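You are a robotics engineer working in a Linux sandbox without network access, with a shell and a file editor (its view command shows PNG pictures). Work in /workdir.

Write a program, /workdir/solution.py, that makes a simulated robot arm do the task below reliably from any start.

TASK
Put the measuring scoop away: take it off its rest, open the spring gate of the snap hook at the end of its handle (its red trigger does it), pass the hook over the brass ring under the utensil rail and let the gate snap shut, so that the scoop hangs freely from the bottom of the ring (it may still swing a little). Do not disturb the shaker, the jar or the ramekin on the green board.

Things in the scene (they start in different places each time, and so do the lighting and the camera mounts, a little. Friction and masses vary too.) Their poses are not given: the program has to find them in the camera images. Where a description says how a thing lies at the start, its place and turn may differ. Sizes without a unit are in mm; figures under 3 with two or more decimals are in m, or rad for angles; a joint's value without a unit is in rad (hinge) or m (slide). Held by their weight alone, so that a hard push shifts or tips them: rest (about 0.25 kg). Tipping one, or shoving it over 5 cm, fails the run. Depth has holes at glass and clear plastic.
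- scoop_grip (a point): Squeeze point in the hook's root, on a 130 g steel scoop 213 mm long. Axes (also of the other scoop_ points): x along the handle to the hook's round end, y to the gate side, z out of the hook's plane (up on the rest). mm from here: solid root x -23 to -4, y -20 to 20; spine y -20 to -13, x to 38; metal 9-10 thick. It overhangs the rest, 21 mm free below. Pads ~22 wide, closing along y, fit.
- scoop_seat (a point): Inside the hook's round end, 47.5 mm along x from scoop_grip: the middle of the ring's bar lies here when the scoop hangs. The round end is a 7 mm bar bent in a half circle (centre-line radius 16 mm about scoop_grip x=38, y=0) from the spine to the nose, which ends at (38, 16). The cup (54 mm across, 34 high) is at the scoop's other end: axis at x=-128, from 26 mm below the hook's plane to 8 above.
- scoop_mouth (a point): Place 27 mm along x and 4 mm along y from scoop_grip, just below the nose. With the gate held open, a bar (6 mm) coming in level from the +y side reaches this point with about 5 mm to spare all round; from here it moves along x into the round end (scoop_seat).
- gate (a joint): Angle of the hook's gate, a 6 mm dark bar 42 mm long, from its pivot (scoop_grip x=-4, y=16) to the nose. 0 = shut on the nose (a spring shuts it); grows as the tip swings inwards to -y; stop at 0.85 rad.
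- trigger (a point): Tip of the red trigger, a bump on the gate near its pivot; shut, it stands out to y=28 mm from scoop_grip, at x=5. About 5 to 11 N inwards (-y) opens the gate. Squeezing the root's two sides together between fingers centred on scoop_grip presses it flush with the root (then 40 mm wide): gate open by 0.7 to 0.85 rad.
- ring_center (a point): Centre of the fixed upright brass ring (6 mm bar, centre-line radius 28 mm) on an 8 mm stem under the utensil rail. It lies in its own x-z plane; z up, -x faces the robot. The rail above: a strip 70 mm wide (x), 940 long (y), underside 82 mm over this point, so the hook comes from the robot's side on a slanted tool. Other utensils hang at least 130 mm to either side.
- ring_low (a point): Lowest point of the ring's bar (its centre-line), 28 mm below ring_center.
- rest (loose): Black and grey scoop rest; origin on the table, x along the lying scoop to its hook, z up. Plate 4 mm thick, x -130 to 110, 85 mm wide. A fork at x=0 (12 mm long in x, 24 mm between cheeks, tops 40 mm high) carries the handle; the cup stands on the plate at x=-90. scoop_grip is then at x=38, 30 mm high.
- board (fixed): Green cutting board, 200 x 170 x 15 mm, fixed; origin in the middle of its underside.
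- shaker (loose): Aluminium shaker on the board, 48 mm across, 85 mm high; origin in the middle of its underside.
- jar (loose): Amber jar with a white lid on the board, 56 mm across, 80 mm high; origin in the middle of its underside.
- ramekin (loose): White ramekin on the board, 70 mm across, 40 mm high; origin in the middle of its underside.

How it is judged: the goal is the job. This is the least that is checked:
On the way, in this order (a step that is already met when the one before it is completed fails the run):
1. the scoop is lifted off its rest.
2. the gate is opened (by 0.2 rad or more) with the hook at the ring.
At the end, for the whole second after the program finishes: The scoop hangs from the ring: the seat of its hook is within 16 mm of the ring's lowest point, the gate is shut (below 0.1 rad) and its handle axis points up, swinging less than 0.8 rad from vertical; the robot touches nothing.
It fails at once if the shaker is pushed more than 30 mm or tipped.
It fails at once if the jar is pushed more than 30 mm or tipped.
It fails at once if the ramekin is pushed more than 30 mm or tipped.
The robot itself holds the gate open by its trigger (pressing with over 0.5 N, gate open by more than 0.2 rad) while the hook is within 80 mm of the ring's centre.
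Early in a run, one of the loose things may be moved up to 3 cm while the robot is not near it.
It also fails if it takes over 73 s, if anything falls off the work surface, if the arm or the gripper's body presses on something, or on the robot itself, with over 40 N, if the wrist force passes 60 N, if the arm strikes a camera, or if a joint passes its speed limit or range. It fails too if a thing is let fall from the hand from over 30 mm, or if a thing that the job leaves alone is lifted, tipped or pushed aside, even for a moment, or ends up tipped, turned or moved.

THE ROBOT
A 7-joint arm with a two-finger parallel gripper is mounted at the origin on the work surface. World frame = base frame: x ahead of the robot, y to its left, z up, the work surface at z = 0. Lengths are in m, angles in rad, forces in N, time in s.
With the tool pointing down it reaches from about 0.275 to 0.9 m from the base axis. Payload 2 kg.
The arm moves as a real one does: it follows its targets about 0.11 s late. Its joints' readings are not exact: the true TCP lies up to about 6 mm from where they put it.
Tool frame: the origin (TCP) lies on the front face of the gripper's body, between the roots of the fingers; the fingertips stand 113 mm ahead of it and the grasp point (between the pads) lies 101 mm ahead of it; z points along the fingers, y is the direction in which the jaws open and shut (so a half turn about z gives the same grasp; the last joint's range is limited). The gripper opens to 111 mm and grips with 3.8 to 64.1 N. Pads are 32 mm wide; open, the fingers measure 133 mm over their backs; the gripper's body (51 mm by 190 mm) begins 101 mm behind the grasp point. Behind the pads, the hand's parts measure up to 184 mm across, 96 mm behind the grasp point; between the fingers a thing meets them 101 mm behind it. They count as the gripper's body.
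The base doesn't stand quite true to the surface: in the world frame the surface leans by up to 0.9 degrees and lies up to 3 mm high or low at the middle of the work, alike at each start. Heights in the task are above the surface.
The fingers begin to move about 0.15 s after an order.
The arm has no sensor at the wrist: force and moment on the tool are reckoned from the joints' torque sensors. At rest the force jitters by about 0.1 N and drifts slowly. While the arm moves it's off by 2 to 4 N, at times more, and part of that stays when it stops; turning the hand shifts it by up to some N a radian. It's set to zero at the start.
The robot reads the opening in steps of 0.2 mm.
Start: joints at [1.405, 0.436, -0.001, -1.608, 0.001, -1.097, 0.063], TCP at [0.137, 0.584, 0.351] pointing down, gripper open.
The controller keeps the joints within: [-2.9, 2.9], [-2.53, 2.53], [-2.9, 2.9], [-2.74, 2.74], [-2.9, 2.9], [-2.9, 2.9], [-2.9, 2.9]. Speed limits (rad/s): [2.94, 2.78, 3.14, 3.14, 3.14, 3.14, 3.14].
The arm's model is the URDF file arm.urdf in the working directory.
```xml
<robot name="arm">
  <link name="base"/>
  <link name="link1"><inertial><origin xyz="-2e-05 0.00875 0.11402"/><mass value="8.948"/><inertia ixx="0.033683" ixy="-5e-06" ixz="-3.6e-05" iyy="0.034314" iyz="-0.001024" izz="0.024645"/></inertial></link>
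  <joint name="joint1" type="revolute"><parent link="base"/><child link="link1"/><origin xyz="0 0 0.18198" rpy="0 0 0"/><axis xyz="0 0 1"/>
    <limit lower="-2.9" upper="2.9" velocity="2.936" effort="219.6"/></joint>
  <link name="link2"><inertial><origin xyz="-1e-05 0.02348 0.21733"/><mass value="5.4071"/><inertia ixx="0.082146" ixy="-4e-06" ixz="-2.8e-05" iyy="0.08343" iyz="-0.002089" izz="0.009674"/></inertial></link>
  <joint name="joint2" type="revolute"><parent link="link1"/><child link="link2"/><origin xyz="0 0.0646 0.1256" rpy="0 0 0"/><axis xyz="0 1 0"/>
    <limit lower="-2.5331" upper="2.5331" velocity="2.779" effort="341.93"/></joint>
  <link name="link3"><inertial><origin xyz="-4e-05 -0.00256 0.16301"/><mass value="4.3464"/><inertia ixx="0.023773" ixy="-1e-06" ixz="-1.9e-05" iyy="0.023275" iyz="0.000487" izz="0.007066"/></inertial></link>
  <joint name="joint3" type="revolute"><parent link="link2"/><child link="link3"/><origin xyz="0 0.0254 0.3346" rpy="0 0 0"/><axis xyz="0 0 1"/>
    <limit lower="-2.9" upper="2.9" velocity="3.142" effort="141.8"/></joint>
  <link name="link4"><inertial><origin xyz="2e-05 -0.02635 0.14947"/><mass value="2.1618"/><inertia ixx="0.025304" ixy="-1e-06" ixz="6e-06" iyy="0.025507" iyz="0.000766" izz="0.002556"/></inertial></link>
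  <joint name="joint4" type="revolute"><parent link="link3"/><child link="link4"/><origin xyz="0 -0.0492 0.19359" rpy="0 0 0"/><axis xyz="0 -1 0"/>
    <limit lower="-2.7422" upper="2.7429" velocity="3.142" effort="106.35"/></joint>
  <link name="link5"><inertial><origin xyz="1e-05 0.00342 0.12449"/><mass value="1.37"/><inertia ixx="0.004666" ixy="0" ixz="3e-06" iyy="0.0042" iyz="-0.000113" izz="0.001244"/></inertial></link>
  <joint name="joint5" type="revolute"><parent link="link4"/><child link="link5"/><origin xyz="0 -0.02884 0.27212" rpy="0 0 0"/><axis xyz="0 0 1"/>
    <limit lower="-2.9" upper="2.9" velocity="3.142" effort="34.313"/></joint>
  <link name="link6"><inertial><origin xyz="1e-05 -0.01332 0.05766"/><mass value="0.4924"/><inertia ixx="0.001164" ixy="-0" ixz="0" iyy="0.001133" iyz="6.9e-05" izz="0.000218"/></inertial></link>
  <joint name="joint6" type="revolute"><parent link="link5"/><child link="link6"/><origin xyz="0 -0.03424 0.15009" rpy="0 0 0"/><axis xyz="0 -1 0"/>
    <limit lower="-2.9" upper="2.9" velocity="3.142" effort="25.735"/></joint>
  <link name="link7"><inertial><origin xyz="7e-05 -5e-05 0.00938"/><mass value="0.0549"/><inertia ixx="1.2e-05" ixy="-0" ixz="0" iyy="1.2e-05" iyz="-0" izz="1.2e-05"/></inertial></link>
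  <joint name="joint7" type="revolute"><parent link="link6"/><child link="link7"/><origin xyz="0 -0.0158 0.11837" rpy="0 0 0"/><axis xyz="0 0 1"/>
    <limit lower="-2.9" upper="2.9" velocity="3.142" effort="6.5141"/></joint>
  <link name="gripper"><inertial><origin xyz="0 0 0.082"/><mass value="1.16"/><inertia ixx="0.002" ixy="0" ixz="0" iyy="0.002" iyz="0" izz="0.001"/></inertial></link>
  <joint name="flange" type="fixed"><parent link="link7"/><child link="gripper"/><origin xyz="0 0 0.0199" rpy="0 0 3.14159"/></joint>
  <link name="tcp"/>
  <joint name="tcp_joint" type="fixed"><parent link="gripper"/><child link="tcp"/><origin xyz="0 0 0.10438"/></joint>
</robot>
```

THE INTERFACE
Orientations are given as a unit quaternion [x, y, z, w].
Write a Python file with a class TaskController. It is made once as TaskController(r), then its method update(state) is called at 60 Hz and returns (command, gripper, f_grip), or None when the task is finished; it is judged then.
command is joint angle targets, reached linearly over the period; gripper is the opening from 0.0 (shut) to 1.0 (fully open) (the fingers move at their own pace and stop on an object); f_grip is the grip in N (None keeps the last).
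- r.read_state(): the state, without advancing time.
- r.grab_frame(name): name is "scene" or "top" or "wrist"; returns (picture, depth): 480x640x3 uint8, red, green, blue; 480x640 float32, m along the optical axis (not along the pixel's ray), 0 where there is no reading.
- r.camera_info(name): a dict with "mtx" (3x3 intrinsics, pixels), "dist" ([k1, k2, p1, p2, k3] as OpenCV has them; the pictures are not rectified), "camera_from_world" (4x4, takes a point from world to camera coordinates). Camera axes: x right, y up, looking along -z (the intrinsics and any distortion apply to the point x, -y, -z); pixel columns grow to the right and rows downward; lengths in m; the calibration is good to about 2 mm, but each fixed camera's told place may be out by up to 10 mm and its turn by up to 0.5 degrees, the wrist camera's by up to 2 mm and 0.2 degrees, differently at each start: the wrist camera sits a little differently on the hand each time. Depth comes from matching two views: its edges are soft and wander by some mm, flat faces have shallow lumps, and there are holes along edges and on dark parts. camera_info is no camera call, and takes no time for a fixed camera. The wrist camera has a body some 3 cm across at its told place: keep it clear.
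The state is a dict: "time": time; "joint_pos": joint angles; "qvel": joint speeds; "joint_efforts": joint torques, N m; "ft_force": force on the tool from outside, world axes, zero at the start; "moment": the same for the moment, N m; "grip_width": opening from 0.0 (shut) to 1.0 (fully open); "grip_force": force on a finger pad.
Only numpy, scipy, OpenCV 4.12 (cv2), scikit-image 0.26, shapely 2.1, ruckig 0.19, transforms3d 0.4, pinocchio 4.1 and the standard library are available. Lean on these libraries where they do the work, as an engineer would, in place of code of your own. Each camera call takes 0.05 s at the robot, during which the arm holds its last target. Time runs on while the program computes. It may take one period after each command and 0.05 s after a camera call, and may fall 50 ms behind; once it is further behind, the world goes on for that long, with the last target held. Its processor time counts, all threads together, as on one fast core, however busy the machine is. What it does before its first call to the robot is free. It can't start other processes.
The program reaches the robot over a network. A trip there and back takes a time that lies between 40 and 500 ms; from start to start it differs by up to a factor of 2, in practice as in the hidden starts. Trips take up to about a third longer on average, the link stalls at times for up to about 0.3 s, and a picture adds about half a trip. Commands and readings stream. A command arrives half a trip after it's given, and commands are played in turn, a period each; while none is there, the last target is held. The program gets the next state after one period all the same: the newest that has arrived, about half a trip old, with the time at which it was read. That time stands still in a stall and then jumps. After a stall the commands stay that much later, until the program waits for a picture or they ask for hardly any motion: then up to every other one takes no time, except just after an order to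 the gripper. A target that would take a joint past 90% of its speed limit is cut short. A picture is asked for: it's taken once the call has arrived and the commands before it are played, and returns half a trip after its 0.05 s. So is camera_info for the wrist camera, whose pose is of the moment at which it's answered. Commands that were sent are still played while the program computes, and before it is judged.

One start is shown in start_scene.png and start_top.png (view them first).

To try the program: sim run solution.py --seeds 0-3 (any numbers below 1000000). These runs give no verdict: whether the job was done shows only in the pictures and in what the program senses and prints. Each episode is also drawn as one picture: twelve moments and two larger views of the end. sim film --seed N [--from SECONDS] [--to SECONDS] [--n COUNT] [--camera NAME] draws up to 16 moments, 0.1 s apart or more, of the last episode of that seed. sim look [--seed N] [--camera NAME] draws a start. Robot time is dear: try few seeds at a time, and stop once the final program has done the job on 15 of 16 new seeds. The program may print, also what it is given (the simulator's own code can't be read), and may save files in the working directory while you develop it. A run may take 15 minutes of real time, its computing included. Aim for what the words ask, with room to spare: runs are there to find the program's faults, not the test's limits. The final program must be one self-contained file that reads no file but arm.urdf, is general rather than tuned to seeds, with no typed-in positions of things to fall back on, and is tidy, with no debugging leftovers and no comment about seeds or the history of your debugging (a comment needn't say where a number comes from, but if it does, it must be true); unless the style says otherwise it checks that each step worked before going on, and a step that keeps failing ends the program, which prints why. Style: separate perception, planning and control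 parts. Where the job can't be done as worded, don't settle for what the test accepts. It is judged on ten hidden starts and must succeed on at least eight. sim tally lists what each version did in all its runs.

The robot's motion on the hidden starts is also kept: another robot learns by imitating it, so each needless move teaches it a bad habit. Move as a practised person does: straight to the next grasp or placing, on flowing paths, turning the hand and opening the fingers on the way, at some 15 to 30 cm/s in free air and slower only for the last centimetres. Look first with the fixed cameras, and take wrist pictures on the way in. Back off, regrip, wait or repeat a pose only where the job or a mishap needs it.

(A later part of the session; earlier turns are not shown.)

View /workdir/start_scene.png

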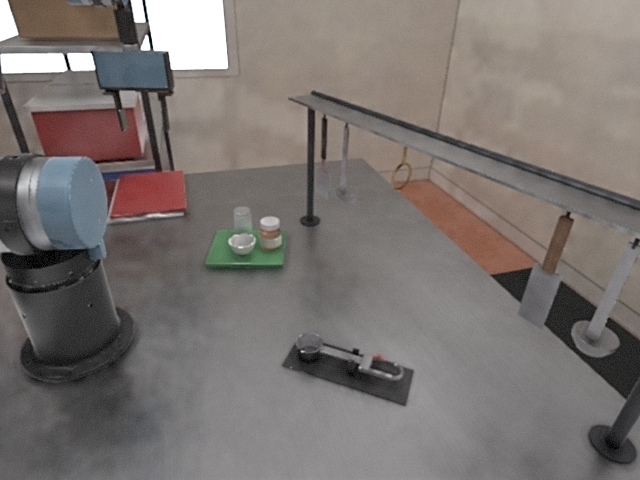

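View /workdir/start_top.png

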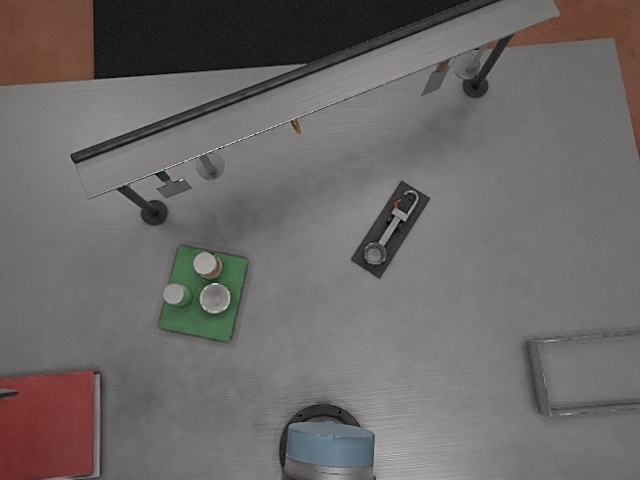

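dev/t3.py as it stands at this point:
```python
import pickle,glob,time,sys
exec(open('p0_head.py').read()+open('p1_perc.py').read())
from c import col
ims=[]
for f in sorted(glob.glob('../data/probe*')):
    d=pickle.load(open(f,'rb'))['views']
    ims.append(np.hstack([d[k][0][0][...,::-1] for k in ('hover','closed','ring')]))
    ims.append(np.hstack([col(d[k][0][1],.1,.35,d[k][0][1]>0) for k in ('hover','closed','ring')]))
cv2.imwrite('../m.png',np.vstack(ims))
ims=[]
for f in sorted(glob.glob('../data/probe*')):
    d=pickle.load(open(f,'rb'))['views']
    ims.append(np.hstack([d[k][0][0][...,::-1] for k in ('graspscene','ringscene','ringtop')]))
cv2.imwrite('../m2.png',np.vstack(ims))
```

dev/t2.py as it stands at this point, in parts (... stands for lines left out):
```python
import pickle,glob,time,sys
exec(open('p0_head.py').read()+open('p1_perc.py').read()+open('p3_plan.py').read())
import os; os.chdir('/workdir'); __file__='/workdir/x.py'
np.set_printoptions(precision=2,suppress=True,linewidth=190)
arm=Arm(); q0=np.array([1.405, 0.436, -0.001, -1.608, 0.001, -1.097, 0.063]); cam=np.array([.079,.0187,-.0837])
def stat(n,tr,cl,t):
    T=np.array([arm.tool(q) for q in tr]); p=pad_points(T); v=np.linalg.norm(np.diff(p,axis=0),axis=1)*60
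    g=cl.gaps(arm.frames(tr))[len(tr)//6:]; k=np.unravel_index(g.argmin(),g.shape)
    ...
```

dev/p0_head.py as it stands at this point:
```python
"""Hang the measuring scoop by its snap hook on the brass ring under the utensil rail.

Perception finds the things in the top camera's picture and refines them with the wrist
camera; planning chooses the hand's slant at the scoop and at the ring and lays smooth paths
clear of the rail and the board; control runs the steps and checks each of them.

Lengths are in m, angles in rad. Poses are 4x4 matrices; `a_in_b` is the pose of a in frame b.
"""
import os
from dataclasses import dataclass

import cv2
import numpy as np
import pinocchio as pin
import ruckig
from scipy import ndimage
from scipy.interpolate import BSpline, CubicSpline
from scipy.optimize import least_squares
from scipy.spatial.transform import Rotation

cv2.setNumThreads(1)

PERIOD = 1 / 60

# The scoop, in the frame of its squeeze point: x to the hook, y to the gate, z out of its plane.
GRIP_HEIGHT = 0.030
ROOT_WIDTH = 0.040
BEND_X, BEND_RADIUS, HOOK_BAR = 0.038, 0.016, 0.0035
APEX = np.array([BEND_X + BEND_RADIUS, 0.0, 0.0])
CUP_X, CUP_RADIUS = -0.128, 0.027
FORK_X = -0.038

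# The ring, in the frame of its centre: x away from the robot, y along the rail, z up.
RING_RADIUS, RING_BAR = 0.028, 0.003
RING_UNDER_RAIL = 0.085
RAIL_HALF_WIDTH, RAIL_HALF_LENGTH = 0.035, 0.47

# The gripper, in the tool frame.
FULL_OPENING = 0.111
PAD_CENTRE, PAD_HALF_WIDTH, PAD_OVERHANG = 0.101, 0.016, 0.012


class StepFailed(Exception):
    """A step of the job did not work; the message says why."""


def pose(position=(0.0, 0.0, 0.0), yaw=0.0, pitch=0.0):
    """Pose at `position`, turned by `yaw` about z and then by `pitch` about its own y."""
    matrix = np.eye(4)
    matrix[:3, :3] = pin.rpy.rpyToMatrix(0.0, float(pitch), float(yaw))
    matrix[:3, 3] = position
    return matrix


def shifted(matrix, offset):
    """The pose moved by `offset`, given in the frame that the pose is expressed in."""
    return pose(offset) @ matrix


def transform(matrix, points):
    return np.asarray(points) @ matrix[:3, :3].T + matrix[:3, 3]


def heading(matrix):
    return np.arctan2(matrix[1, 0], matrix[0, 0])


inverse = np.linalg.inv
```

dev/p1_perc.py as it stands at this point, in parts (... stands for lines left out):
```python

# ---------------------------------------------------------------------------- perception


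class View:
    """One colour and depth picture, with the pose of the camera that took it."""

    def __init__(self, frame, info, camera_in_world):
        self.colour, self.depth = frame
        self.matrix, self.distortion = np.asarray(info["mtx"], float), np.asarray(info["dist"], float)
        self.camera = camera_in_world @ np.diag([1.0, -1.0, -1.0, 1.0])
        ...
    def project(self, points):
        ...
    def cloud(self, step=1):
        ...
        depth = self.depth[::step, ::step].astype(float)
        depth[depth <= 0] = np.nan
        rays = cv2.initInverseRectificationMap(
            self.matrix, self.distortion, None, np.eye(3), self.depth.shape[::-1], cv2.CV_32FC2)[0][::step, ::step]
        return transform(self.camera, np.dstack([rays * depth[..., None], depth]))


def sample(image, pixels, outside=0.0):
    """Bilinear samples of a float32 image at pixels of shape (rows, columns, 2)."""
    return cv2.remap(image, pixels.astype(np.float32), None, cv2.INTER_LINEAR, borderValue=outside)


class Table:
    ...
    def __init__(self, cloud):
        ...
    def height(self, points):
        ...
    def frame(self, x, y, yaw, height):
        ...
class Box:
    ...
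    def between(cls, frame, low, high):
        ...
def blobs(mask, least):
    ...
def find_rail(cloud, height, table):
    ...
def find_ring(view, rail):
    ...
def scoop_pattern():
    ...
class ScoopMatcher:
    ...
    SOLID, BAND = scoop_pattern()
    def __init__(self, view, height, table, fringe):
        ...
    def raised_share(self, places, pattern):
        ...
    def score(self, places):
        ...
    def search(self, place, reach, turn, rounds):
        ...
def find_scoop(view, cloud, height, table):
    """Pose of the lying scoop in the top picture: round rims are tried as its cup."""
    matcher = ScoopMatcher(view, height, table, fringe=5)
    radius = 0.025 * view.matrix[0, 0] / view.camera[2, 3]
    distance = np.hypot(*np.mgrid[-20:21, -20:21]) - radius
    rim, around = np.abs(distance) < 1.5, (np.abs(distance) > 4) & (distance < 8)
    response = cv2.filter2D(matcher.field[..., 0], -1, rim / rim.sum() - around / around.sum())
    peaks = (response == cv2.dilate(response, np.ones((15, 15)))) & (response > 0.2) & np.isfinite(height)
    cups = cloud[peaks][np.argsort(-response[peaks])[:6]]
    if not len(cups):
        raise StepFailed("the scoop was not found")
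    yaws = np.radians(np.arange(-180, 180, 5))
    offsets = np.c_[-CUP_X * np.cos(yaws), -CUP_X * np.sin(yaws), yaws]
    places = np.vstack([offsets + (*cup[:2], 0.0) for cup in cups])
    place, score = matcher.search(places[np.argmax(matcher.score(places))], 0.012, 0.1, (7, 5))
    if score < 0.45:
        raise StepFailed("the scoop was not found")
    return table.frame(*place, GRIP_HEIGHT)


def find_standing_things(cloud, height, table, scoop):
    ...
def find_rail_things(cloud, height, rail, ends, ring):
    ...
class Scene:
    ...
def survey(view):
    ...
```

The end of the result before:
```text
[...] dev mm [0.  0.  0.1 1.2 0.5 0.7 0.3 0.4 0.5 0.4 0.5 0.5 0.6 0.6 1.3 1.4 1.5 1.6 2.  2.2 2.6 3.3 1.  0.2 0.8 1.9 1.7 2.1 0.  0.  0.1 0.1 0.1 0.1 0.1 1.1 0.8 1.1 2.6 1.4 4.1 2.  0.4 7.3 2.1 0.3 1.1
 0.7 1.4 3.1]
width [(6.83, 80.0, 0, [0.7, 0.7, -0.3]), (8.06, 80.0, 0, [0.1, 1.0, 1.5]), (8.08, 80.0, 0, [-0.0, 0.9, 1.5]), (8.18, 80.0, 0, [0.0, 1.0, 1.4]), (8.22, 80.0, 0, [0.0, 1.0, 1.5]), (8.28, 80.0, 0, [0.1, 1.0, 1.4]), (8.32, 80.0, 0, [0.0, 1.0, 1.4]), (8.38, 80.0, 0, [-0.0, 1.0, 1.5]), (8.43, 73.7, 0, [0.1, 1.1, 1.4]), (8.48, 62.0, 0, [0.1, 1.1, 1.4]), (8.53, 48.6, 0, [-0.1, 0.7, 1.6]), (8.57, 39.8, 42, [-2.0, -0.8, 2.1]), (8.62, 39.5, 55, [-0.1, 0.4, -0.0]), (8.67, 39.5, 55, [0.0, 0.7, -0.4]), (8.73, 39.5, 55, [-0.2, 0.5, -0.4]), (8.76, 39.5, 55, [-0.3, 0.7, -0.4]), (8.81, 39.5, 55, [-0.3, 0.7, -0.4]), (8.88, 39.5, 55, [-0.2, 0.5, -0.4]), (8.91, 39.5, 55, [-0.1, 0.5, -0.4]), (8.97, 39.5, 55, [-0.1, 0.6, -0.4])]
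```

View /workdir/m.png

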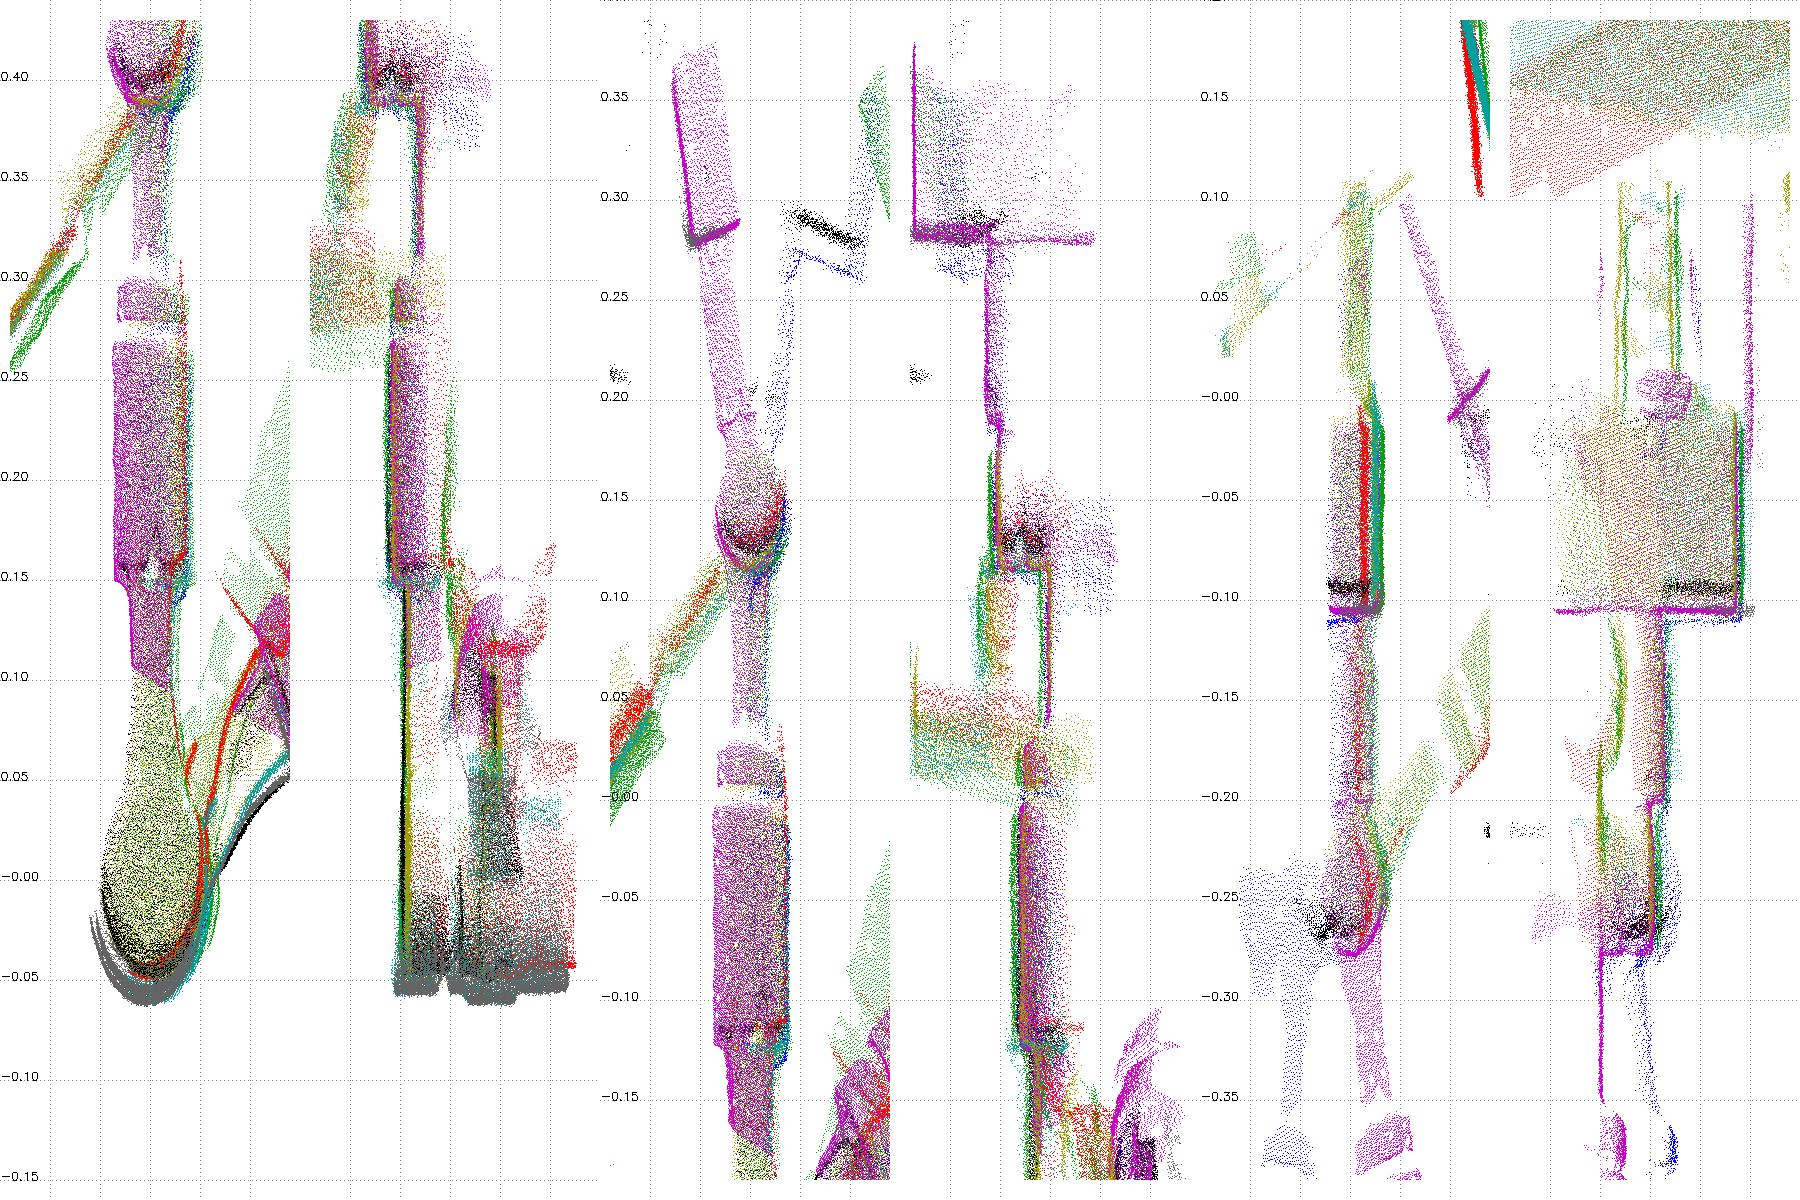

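```bash
cd /workdir/dev; cat > p2_wrist.py <<'E'

def off_ring(points):
    """Distance of points, given in the ring's frame, from the surface of the ring and its stem."""
    x, y, z = points.T
    bar = np.hypot(np.hypot(x, z) - RING_RADIUS, y) - RING_BAR
    stem = np.hypot(np.hypot(x, y), z - np.clip(z, RING_RADIUS + 0.004, 0.07)) - 0.004
    return np.minimum(bar, stem)


def off_block(points, centre, half):
    beyond = np.abs(points - centre) - half
    return np.linalg.norm(np.maximum(beyond, 0), axis=1) + np.minimum(beyond.max(1), 0)


def off_hook(points):
    """Distance of points, given in the scoop's frame, from the hook (without its gate) and the handle."""
    x, y, z = points.T
    angle = np.clip(np.arctan2(y, x - BEND_X), -np.pi / 2, np.pi / 2)
    centre_line = np.c_[BEND_X + BEND_RADIUS * np.cos(angle), BEND_RADIUS * np.sin(angle), 0 * x]
    bend = np.linalg.norm(points - centre_line, axis=1) - HOOK_BAR
    spine = np.hypot(np.hypot(y + BEND_RADIUS, z), x - np.clip(x, -0.004, BEND_X)) - 0.004
    root = off_block(points, (-0.0135, 0.0, 0.0), (0.0095, ROOT_WIDTH / 2, 0.005))
    handle = off_block(points, (-0.06, 0.0, 0.0), (0.04, 0.008, 0.004))
    return np.min([bend, spine, root, handle], axis=0)


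def fit_shape(points, distance, guess, doubt, reaches):
    """The pose near `guess` that lays a shape's surface on the points, and the points that lie on it.

    `doubt` says how far the guess may be out, as three shifts and three turns in its own frame.
    Each round uses the points that are within its reach of the surface.
    """
    local = transform(inverse(guess), points)
    change = np.zeros(6)

    def offsets(change, local):
        return distance((local - change[:3]) @ pin.exp3(change[3:]))

    for reach in reaches:
        near = local[np.abs(offsets(change, local)) < reach]
        near = near[::len(near) // 700 + 1]
        change = least_squares(lambda c: np.r_[offsets(c, near) / (reach / 3), 2 * c / doubt], change,
                               x_scale=doubt, loss="soft_l1", ftol=1e-3, max_nfev=12).x
    found = guess @ pin.SE3(pin.exp3(change[3:]), change[:3]).homogeneous
    return found, transform(inverse(found), points[np.abs(offsets(change, local)) < 0.0015])


def surface_points(view, cloud, centre, radius):
    """The cloud's points around `centre`, without the smeared ones along edges."""
    kernel = np.ones((3, 3))
    smooth = cv2.dilate(view.depth, kernel) - cv2.erode(view.depth, kernel) < 0.004
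    points = cloud[smooth & (view.depth > 0)]
    return points[np.linalg.norm(points - centre, axis=1) < radius]


def locate_lying_scoop(view, guess):
    """Pose of the scoop on its rest in a wrist picture; it may have been moved since `guess`."""
    cloud = view.cloud()
    table = Table(cloud)
    matcher = ScoopMatcher(view, table.height(cloud), table, fringe=9)
    place, score = matcher.search(np.r_[guess[:2, 3], heading(guess)], 0.05, 0.24, (21, 7))
    if score < 0.5:
        raise StepFailed("the wrist camera does not see the scoop")
    scoop = table.frame(*place, GRIP_HEIGHT)
    points = surface_points(view, cloud, scoop[:3, 3], 0.07)
    return fit_shape(points, off_hook, scoop, np.array([0.003, 0.003, 0.002, 0.002, 0.002, 0.05]), (0.003, 0.002))[0]


def locate_held_scoop(view, cloud, tool, expected):
    """Pose of the scoop between the fingers, in the tool frame, with a check that its gate is open."""
    points = transform(inverse(tool), surface_points(view, cloud, (tool @ expected)[:3, 3], 0.07))
    on_fingers = (np.abs(points[:, 1]) > ROOT_WIDTH / 2 - 0.002) & (np.abs(points[:, 0]) < PAD_HALF_WIDTH + 0.004)
    points = points[~on_fingers]
    scoop, on_hook = fit_shape(points, off_hook, expected, np.array([0.004, 0.002, 0.004, 0.05, 0.1, 0.1]),
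                               (0.006, 0.003, 0.002))
    if np.sum(on_hook[:, 0] > BEND_X) < 150:
        raise StepFailed("the hook is not seen between the fingers")
    in_mouth = off_block(transform(inverse(scoop), points), (0.027, 0.012, 0.0), (0.004, 0.008, 0.006)) < 0
    if in_mouth.sum() > 25:
        raise StepFailed("the gate is not open far enough")
    return scoop


def locate_ring(view, cloud, guess, held):
    """Pose of the ring in a wrist picture that also shows the scoop at the pose `held`."""
    points = surface_points(view, cloud, guess[:3, 3], 0.065)
    points = points[(off_hook(transform(inverse(held), points)) > 0.005)
                    & (transform(inverse(held), points)[:, 0] > 0.018)]
    local = transform(inverse(guess), points)
    local = local[local[:, 2] < 0.055]
    if len(local) < 200:
        raise StepFailed("the wrist camera does not see the ring")
    few = local[::len(local) // 150 + 1]
    shifts = np.mgrid[-0.028:0.029:0.004, -0.028:0.029:0.004, -0.02:0.021:0.004].reshape(3, -1).T
    misses = np.minimum(np.abs(off_ring((few - shifts[:, None]).reshape(-1, 3))), 0.005).reshape(len(shifts), -1)
    start = guess @ pose(shifts[np.argmin(misses.sum(1))])
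    ring, on_ring = fit_shape(transform(guess, local), off_ring, start,
                              np.array([0.005, 0.005, 0.005, 0.003, 0.003, 0.005]), (0.005, 0.002))
    if np.sum(on_ring[:, 2] < 0) < 100:
        raise StepFailed("the wrist camera does not see the ring")
    return ring

E
cat > draw.py <<'E'
def tube(im,v,T,pts,r,c,S,o):
    P=transform(T,pts); t=np.gradient(P,axis=0); n=np.cross(t,P-v.camera[:3,3]); n/=np.linalg.norm(n,axis=1)[:,None]
    for s in(-1,1):
        for u in v.project(P+s*r*n): cv2.circle(im,(int((u[0]-o[0]+.5)*S),int((u[1]-o[1]+.5)*S)),1,c,-1)
def overlay(v,scoop=None,ring=None,S=2,o=(40,100),size=(340,300)):
    im=cv2.resize(v.colour[o[1]:o[1]+size[1],o[0]:o[0]+size[0],::-1],None,fx=S,fy=S,interpolation=cv2.INTER_CUBIC)
    if scoop is not None:
        a=np.linspace(-np.pi/2,np.pi/2,20); tube(im,v,scoop,np.c_[.038+.016*np.cos(a),.016*np.sin(a),0*a],.0035,(0,255,0),S,o)
        a=np.linspace(0,.038,10); tube(im,v,scoop,np.c_[a,0*a-.016,0*a],.004,(0,255,0),S,o)
        a=np.linspace(-.02,.02,10)
        for x in(-.023,-.004): tube(im,v,scoop,np.c_[0*a+x,a,0*a+.005],0,(0,255,0),S,o)
    if ring is not None:
        a=np.linspace(0,6.28,50); tube(im,v,ring,.028*np.c_[np.sin(a),0*a,np.cos(a)],.003,(255,0,0),S,o)
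    return im
def desc(A,B):
    D=inverse(A)@B; return np.r_[D[:3,3]*1000,np.degrees(pin.log3(D[:3,:3]))].round(1)
E
cat > t5.py <<'E'
import pickle,glob,time,sys
exec(''.join(open(f).read() for f in('p0_head.py','p1_perc.py','p2_wrist.py','p3_plan.py','draw.py')))
np.set_printoptions(precision=4,suppress=True,linewidth=190)
rows=[]
for f in sorted(glob.glob('../data/probe*')):
    D=pickle.load(open(f,'rb')); d=D['views']; row=[]
    v=View(*d['hover'][:3]); t0=time.time(); sc=locate_lying_scoop(v,D['scene'][0]); print('hover',time.time()-t0,desc(D['scoop'],sc)); row.append(overlay(v,sc))
    v=View(*d['open'][:3]); s2=locate_lying_scoop(v,D['scene'][0]); print('open',desc(sc,s2), desc(sc@tool_in_scoop(D['slant']),d['open'][3]))
    ex=inverse(tool_in_scoop(D['slant']))
    for k in('closed','ring'):
        v=View(*d[k][:3]); T=d[k][3]; t0=time.time(); cl=v.cloud(); h=locate_held_scoop(v,cl,T,ex); print(k,time.time()-t0,desc(ex,h)); r=None
        if k=='ring': r=locate_ring(v,cl,D['scene'][1],T@h); print('ring',time.time()-t0,desc(D['scene'][1],r))
        row.append(overlay(v,T@h,r))
    L=transform(inverse(T@h),surface_points(v,cl,(T@h)[:3,3],.07))
    for x0,x1,y0,y1 in((-.02,-.007,-.015,.015),(-.04,-.028,-.005,.005),(.005,.03,-.018,-.015),(.052,.056,-.005,.005)):
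        s=(L[:,0]>x0)&(L[:,0]<x1)&(L[:,1]>y0)&(L[:,1]<y1)&(abs(L[:,2])<.01); print('  z',s.sum(),np.median(L[s,2]))
    rows.append(np.hstack(row))
cv2.imwrite('../m.png',np.vstack(rows))
E
OMP_NUM_THREADS=1 python3 t5.py
```

View /workdir/m.png

```text
hover 0.21793746948242188 [ 0.7 -0.5 -0.2 -0.1 -1.1 -0.5]
open [ 1.2 -2.4  0.3 -0.1  0.4  1.7] [ 1.1 -0.1 -0.1  0.2 -1.2 -0.5]
closed 0.10866999626159668 [ 0.1  0.8  0.2 -0.7 -1.   3.6]
ring 0.08857846260070801 [ 0.5  1.4  0.3 -0.5 -0.8  3.8]
ring 0.1130068302154541 [-3.6 -3.4 -7.3  0.3 -1.9  1.1]
  z 2872 0.005184318985075653
  z 776 0.003056713783491427
  z 528 0.0042178652734837785
  z 103 0.0023008078942020616
hover 0.18826055526733398 [ 0.5 -0.5 -0.4 -0.1 -1.1  1.2]
open [ 1.5  0.7 -1.  -0.1  0.1 -2.9] [ 2.2 -1.3 -1.3 -0.6 -1.   1.1]
closed 0.09647202491760254 [-1.  -0.9 -1.5 -0.1 -1.1  1.2]
ring 0.0818784236907959 [-0.9 -1.2 -1.2 -0.6 -1.4  1.8]
ring 0.10687708854675293 [-6.4  6.8 -0.1 -0.6  0.2 -0.5]
  z 2778 0.005308046708991376
  z 925 0.0033528089157129903
  z 465 0.00382872038034221
  z 23 0.0019935832239462714
```

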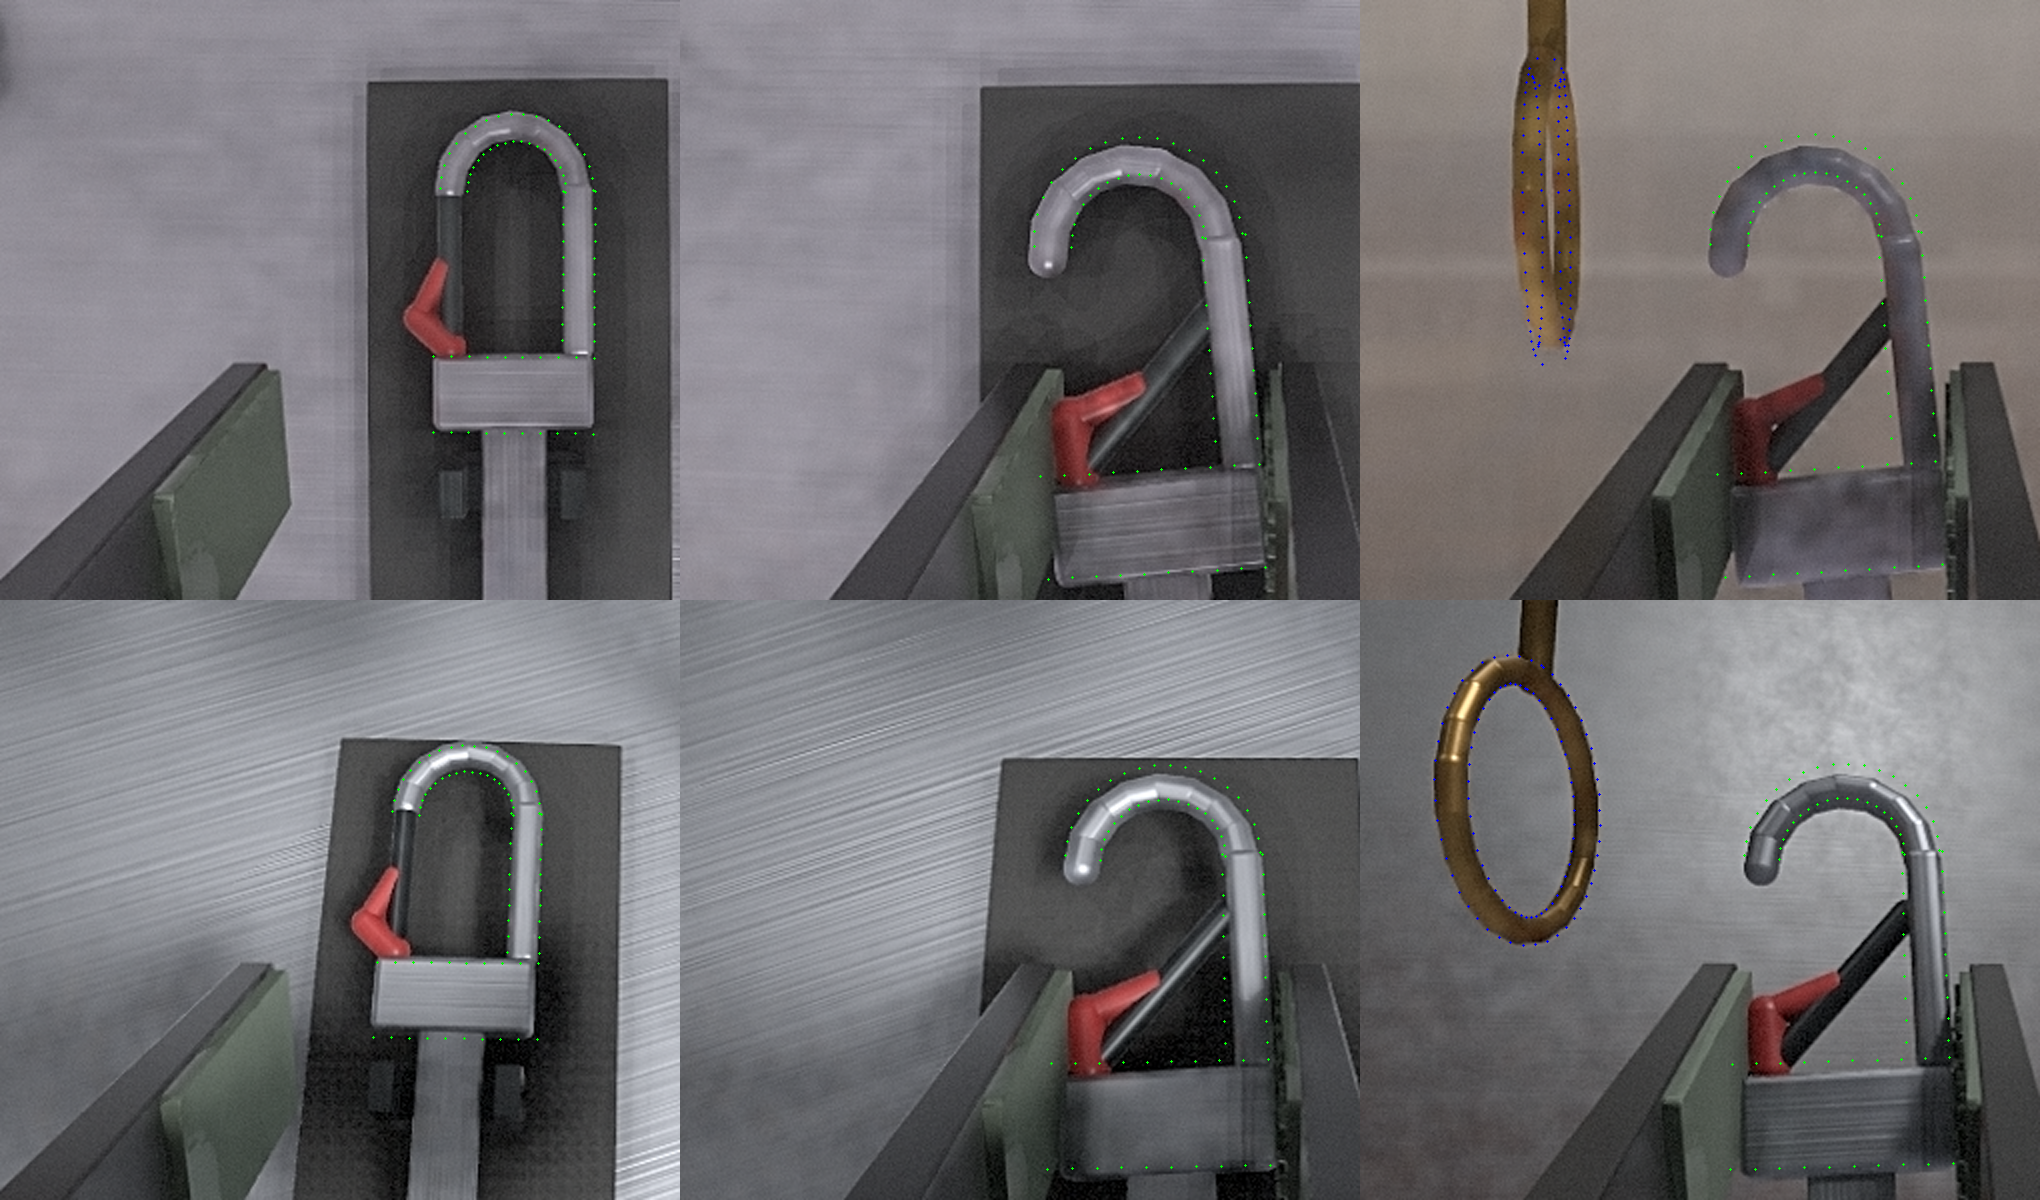

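```bash
cd /workdir/dev; cat > p2_wrist.py <<'E'

class Shape:
    """A thing made of round bars, given as rows (x, y, z, radius) of spheres along their centre lines.

    `hiding` are further spheres that have no outline of their own.
    """

    def __init__(self, bars, hiding):
        self.bars, self.spheres = np.vstack(bars), np.vstack([*bars, *hiding])
        self.tree = cKDTree(self.bars[:, :3])

    def distance(self, points):
        """Distance of points, given in the shape's frame, from the surface of its bars."""
        distance, nearest = self.tree.query(points)
        return distance - self.bars[nearest, 3]

    def outline(self, eye):
        """Points on the outline as seen from `eye`, and their outward normals, in the shape's frame."""
        sights = self.spheres[:, :3] - eye
        ranges = np.linalg.norm(sights, axis=1)
        sights /= ranges[:, None]
        bars, along = self.bars[::2], sights[:len(self.bars):2]
        across = np.cross(along, (0.6, 0.8, 0.0) if abs(along[0, 2]) > 0.5 else (0.0, 0.0, 1.0))
        across /= np.linalg.norm(across, axis=1, keepdims=True)
        angles = np.linspace(0, 2 * np.pi, 32, endpoint=False)[:, None, None]
        normals = np.cos(angles) * across + np.sin(angles) * np.cross(along, across)
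        points, normals = (bars[:, :3] + bars[:, 3:] * normals).reshape(-1, 3), normals.reshape(-1, 3)
        rays = (points - eye) / np.linalg.norm(points - eye, axis=1, keepdims=True)
        free = np.all(rays @ sights.T < np.cos(0.99 * self.spheres[:, 3] / ranges), axis=1)
        return points[free], normals[free]


def straight_bar(start, end, radius):
    centres = np.linspace(start, end, int(np.linalg.norm(np.subtract(end, start)) / 0.0008) + 2)
    return np.c_[centres, np.full(len(centres), radius)]


def bent_bar(centre, first, second, span, radius):
    """A bar along centre + cos(a) first + sin(a) second, for a from 0 to `span`."""
    angles = np.linspace(0, span, int(span * np.linalg.norm(first) / 0.0008))[:, None]
    return np.c_[centre + np.cos(angles) * first + np.sin(angles) * second, np.full(len(angles), radius)]


RING = Shape([bent_bar((0, 0, 0), (RING_RADIUS, 0, 0), (0, 0, RING_RADIUS), 2 * np.pi, RING_BAR),
              straight_bar((0, 0, RING_RADIUS + 0.004), (0, 0, 0.05), 0.004)],
             [straight_bar((0, 0, 0.05), (0, 0, 0.06), 0.0042)])
HOOK_BARS = [bent_bar((BEND_X, 0, 0), (0, -BEND_RADIUS, 0), (BEND_RADIUS, 0, 0), np.pi, HOOK_BAR),
             straight_bar((0.012, -0.0164, 0), (BEND_X, -0.0164, 0), 0.0038)]
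SPINE_FOOT = straight_bar((0, -0.0164, 0), (0.012, -0.0164, 0), 0.004)
OPEN_HOOK = Shape(HOOK_BARS, [SPINE_FOOT])
SHUT_HOOK = Shape(HOOK_BARS, [SPINE_FOOT, straight_bar((0.025, BEND_RADIUS, 0), (0.036, BEND_RADIUS, 0), 0.0037)])


def colour_edges(view, points, normals, reach):
    """For world points on an outline: how far along its normal the picture's edge lies, and if there is one.

    The outermost clear edge counts, since highlights make stronger ones inside shiny metal.
    """
    steps = np.linspace(reach, -reach, 33)
    profiles = sample(view.softened, view.project(points[:, None] + steps[:, None] * normals[:, None]))
    slopes = np.linalg.norm(np.gradient(profiles, steps * 1000, axis=1), axis=2)
    inner = slopes[:, 1:-1]
    peaks = (inner >= slopes[:, :-2]) & (inner >= slopes[:, 2:])
    clear = peaks & (inner > np.maximum(12.0, 0.4 * inner.max(1, keepdims=True)))
    return steps[1:-1][np.argmax(clear, axis=1)], clear.any(1)


def fit_shape(view, points, shape, guess, doubt):
    """The shape's pose near `guess`, and the share of its outline that is confirmed by the picture.

    Depth points bring it close and fix its range; colour edges, which are sharper, then fix the rest.
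    `doubt` says how far the guess may be out, as three shifts and three turns in its own frame.
    """
    local = transform(inverse(guess), points)
    change = np.zeros(6)
    outline = normals = edges = np.zeros((0, 3))

    def moved(change):
        return pin.SE3(pin.exp3(change[3:]), change[:3]).homogeneous

    def depth_misses(change, local):
        return shape.distance((local - change[:3]) @ pin.exp3(change[3:]))

    def edge_misses(change):
        return ((transform(moved(change), outline) - edges) * normals).sum(1)

    def misses(change):
        errors = np.r_[depth_misses(change, near) / 0.002, edge_misses(change) / 0.0004]
        return np.r_[errors / (1 + errors ** 2) ** 0.4, 3 * change / doubt]

    for depth_reach, edge_reach in ((0.007, 0), (0.004, 0), (0.003, 0.0035), (0.003, 0.002), (0.003, 0.0012)):
        near = local[np.abs(depth_misses(change, local)) < depth_reach]
        near = near[::len(near) // 200 + 1]
        if edge_reach:
            now = guess @ moved(change)
            outline, normals = shape.outline(transform(inverse(now), view.camera[:3, 3]))
            offsets, found = colour_edges(view, transform(now, outline), normals @ now[:3, :3].T, edge_reach)
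            edges = transform(moved(change), outline + offsets[:, None] * normals)[found]
            outline, normals = outline[found], normals[found] @ moved(change)[:3, :3].T
        change = least_squares(misses, change, x_scale=doubt, method="lm", ftol=1e-3, max_nfev=60).x
    return guess @ moved(change), np.sum(np.abs(edge_misses(change)) < 0.0007) / len(found)


def points_near(view, centre, radius):
    points = view.cloud.reshape(-1, 3)
    return points[np.linalg.norm(points - centre, axis=1) < radius]


def locate_lying_scoop(view, guess):
    """Pose of the scoop on its rest in a wrist picture; it may have been moved since `guess`."""
    table = Table(view.cloud)
    matcher = ScoopMatcher(view, table.height(view.cloud), table, fringe=9)
    place, score = matcher.search(np.r_[guess[:2, 3], heading(guess)], 0.05, 0.24, (17, 7, 5))
    scoop = table.frame(*place, GRIP_HEIGHT)
    scoop, share = fit_shape(view, points_near(view, transform(scoop, (BEND_X, 0, 0)), 0.035), SHUT_HOOK, scoop,
                             np.array([0.003, 0.003, 0.0005, 0.001, 0.001, 0.01]))
    DBG('lying',score,share)
    if score < 0.5 or share < 0.3:
        raise StepFailed("the wrist camera does not see the scoop")
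    return scoop


def locate_held_scoop(view, expected):
    """Pose of the scoop between the fingers, with a check that its gate is open."""
    points = points_near(view, transform(expected, (0.042, 0, 0)), 0.028)
    scoop, share = fit_shape(view, points, OPEN_HOOK, expected, np.array([0.004, 0.002, 0.004, 0.03, 0.04, 0.08]))
    in_mouth = np.abs(transform(inverse(scoop), points) - (0.026, 0.014, 0.0)) < (0.004, 0.006, 0.006)
    DBG('held',share,in_mouth.all(1).sum())
    if share < 0.3:
        raise StepFailed("the hook is not seen between the fingers")
    if in_mouth.all(1).sum() > 40:
        raise StepFailed("the gate is not open far enough")
    return scoop


def locate_ring(view, guess, scoop):
    """Pose of the ring in a wrist picture that also shows the held scoop, at the pose `scoop`."""
    points = points_near(view, guess[:3, 3], 0.06)
    from_scoop = transform(inverse(scoop), points)
    points = points[(from_scoop[:, 1] > 0.026) & (from_scoop[:, 0] > 0.018)]
    if len(points) < 200:
        raise StepFailed("the wrist camera does not see the ring")
    x, y, z = transform(inverse(guess), points[::len(points) // 120 + 1]).T
    shifts = np.mgrid[-0.028:0.029:0.004, -0.028:0.029:0.004, -0.02:0.021:0.004].reshape(3, -1)
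    dx, dy, dz = shifts[..., None]
    misses = np.minimum(np.hypot(np.hypot(x - dx, z - dz) - RING_RADIUS, y - dy), 0.008).sum(1)
    ring, share = fit_shape(view, points, RING, guess @ pose(shifts[:, np.argmin(misses)]),
                            np.array([0.005, 0.005, 0.005, 0.005, 0.005, 0.01]))
    DBG('ring',share)
    if share < 0.3:
        raise StepFailed("the wrist camera does not see the ring")
    return ring

E
python3 - <<'E'
s=open('p0_head.py').read()
s=s.replace("from scipy.spatial.transform","from scipy.spatial import cKDTree\nfrom scipy.spatial.transform")
open('p0_head.py','w').write(s)
s=open('p1_perc.py').read()
a=s.index("class View"); b=s.index("def sample(")
s=s[:a]+'''class Lens:
    """A camera's intrinsics."""

    def __init__(self, info):
        self.matrix, self.distortion = np.asarray(info["mtx"], float), np.asarray(info["dist"], float)
        ideal = cv2.initInverseRectificationMap(
            self.matrix, self.distortion, None, np.eye(3), (640, 480), cv2.CV_32FC2)[0]
        self.rays = np.dstack([ideal, np.ones((480, 640), np.float32)])

    def project(self, points):
        """Pixels (column, row) of points in the optical frame."""
        x, y = points[..., 0] / points[..., 2], points[..., 1] / points[..., 2]
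        k1, k2, p1, p2, k3 = self.distortion
        r2 = x * x + y * y
        gain = 1 + r2 * (k1 + r2 * (k2 + r2 * k3)) + 2 * (p1 * y + p2 * x)
        return np.stack([x * gain + p2 * r2, y * gain + p1 * r2], -1) * self.matrix.diagonal()[:2] + self.matrix[:2, 2]


class View:
    """One picture, with the world point of each pixel in `cloud` (NaN where there is no depth)."""

    def __init__(self, frame, lens, camera_in_world):
        self.colour, depth = frame
        self.softened = cv2.GaussianBlur(self.colour.astype(np.float32), (0, 0), 1.0)
        self.lens = lens
        self.camera = camera_in_world @ np.diag([1.0, -1.0, -1.0, 1.0])
        self.cloud = cv2.transform(lens.rays * np.where(depth > 0, depth, np.nan)[..., None], self.camera[:3])

    def project(self, points):
        """Pixels (column, row) of world points."""
        return self.lens.project(transform(inverse(self.camera), points))


'''+s[b:]
s=s.replace("view.cloud()","view.cloud").replace("view.matrix[0, 0]","view.lens.matrix[0, 0]")
open('p1_perc.py','w').write(s)
s=open('draw.py').read()+'''
def DBG(*a): print('    dbg',*[round(float(x),3) if not isinstance(x,str) else x for x in a])
def mkview(e): return View(e[0],Lens(e[1]),e[2])
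'''
open('draw.py','w').write(s)
E
cat > t5.py <<'E'
import pickle,glob,time,sys
exec(''.join(open(f).read() for f in('p0_head.py','p1_perc.py','p2_wrist.py','p3_plan.py','draw.py')))
np.set_printoptions(precision=4,suppress=True,linewidth=190)
rows=[]
for f in sorted(glob.glob('../data/probe*')):
    D=pickle.load(open(f,'rb')); d=D['views']; row=[]
    v=mkview(d['hover']); t0=time.time(); sc=locate_lying_scoop(v,D['scene'][0]); print('hover',time.time()-t0,desc(D['scoop'],sc)); row.append(overlay(v,sc))
    v=mkview(d['open']); s2=locate_lying_scoop(v,D['scene'][0]); print('open',desc(sc,s2), desc(sc@tool_in_scoop(D['slant']),d['open'][3]))
    ex=inverse(tool_in_scoop(D['slant']))
    for k in('closed','ring'):
        v=mkview(d[k]); T=d[k][3]; t0=time.time(); h=locate_held_scoop(v,T@ex); print(k,time.time()-t0,desc(T@ex,h)); r=None
        if k=='ring': r=locate_ring(v,D['scene'][1],h); print('ring',time.time()-t0,desc(D['scene'][1],r))
        row.append(overlay(v,h,r))
    rows.append(np.hstack(row))
cv2.imwrite('../m.png',np.vstack(rows))
E
OMP_NUM_THREADS=1 python3 t5.py
```

View /workdir/m.png

```text
    dbg lying 0.87 0.772
hover 0.08580780029296875 [ 1.2  0.2  0.1 -0.  -0.   0. ]
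    dbg lying 0.843 0.975
open [ 0.6 -2.1  0.4 -0.1  0.1  0.1] [-1.5  0.2  0.1 -0.  -0.   0. ]
    dbg held 0.975 0.0
closed 0.03420281410217285 [-1.3  0.3  0.4 -0.1  0.3  5.9]
    dbg held 0.956 0.0
ring 0.029682636260986328 [-1.4  0.3  0.8 -0.4  0.5  5.9]
    dbg ring 0.582
ring 0.09515070915222168 [ 1.  -4.1 -4.3 -0.1  0.  -1. ]
    dbg lying 0.869 0.76
hover 0.07149362564086914 [ 1.9  0.3  0.1 -0.   0.  -0.3]
    dbg lying 0.844 0.882
open [-1.4 -0.2 -0.9  0.   0.3  0. ] [-1.2  1.  -1.6  0.1  0.1 -0.2]
    dbg held 0.898 0.0
closed 0.030848979949951172 [-2.6 -1.2 -0.8 -0.2  0.8  2.1]
    dbg held 0.913 0.0
ring 0.02930593490600586 [-2.6 -1.5 -0.8 -0.1  0.6  2.3]
    dbg ring 0.934
ring 0.07481765747070312 [-6.4  7.  -0.1 -0.1 -0.  -0.1]
```

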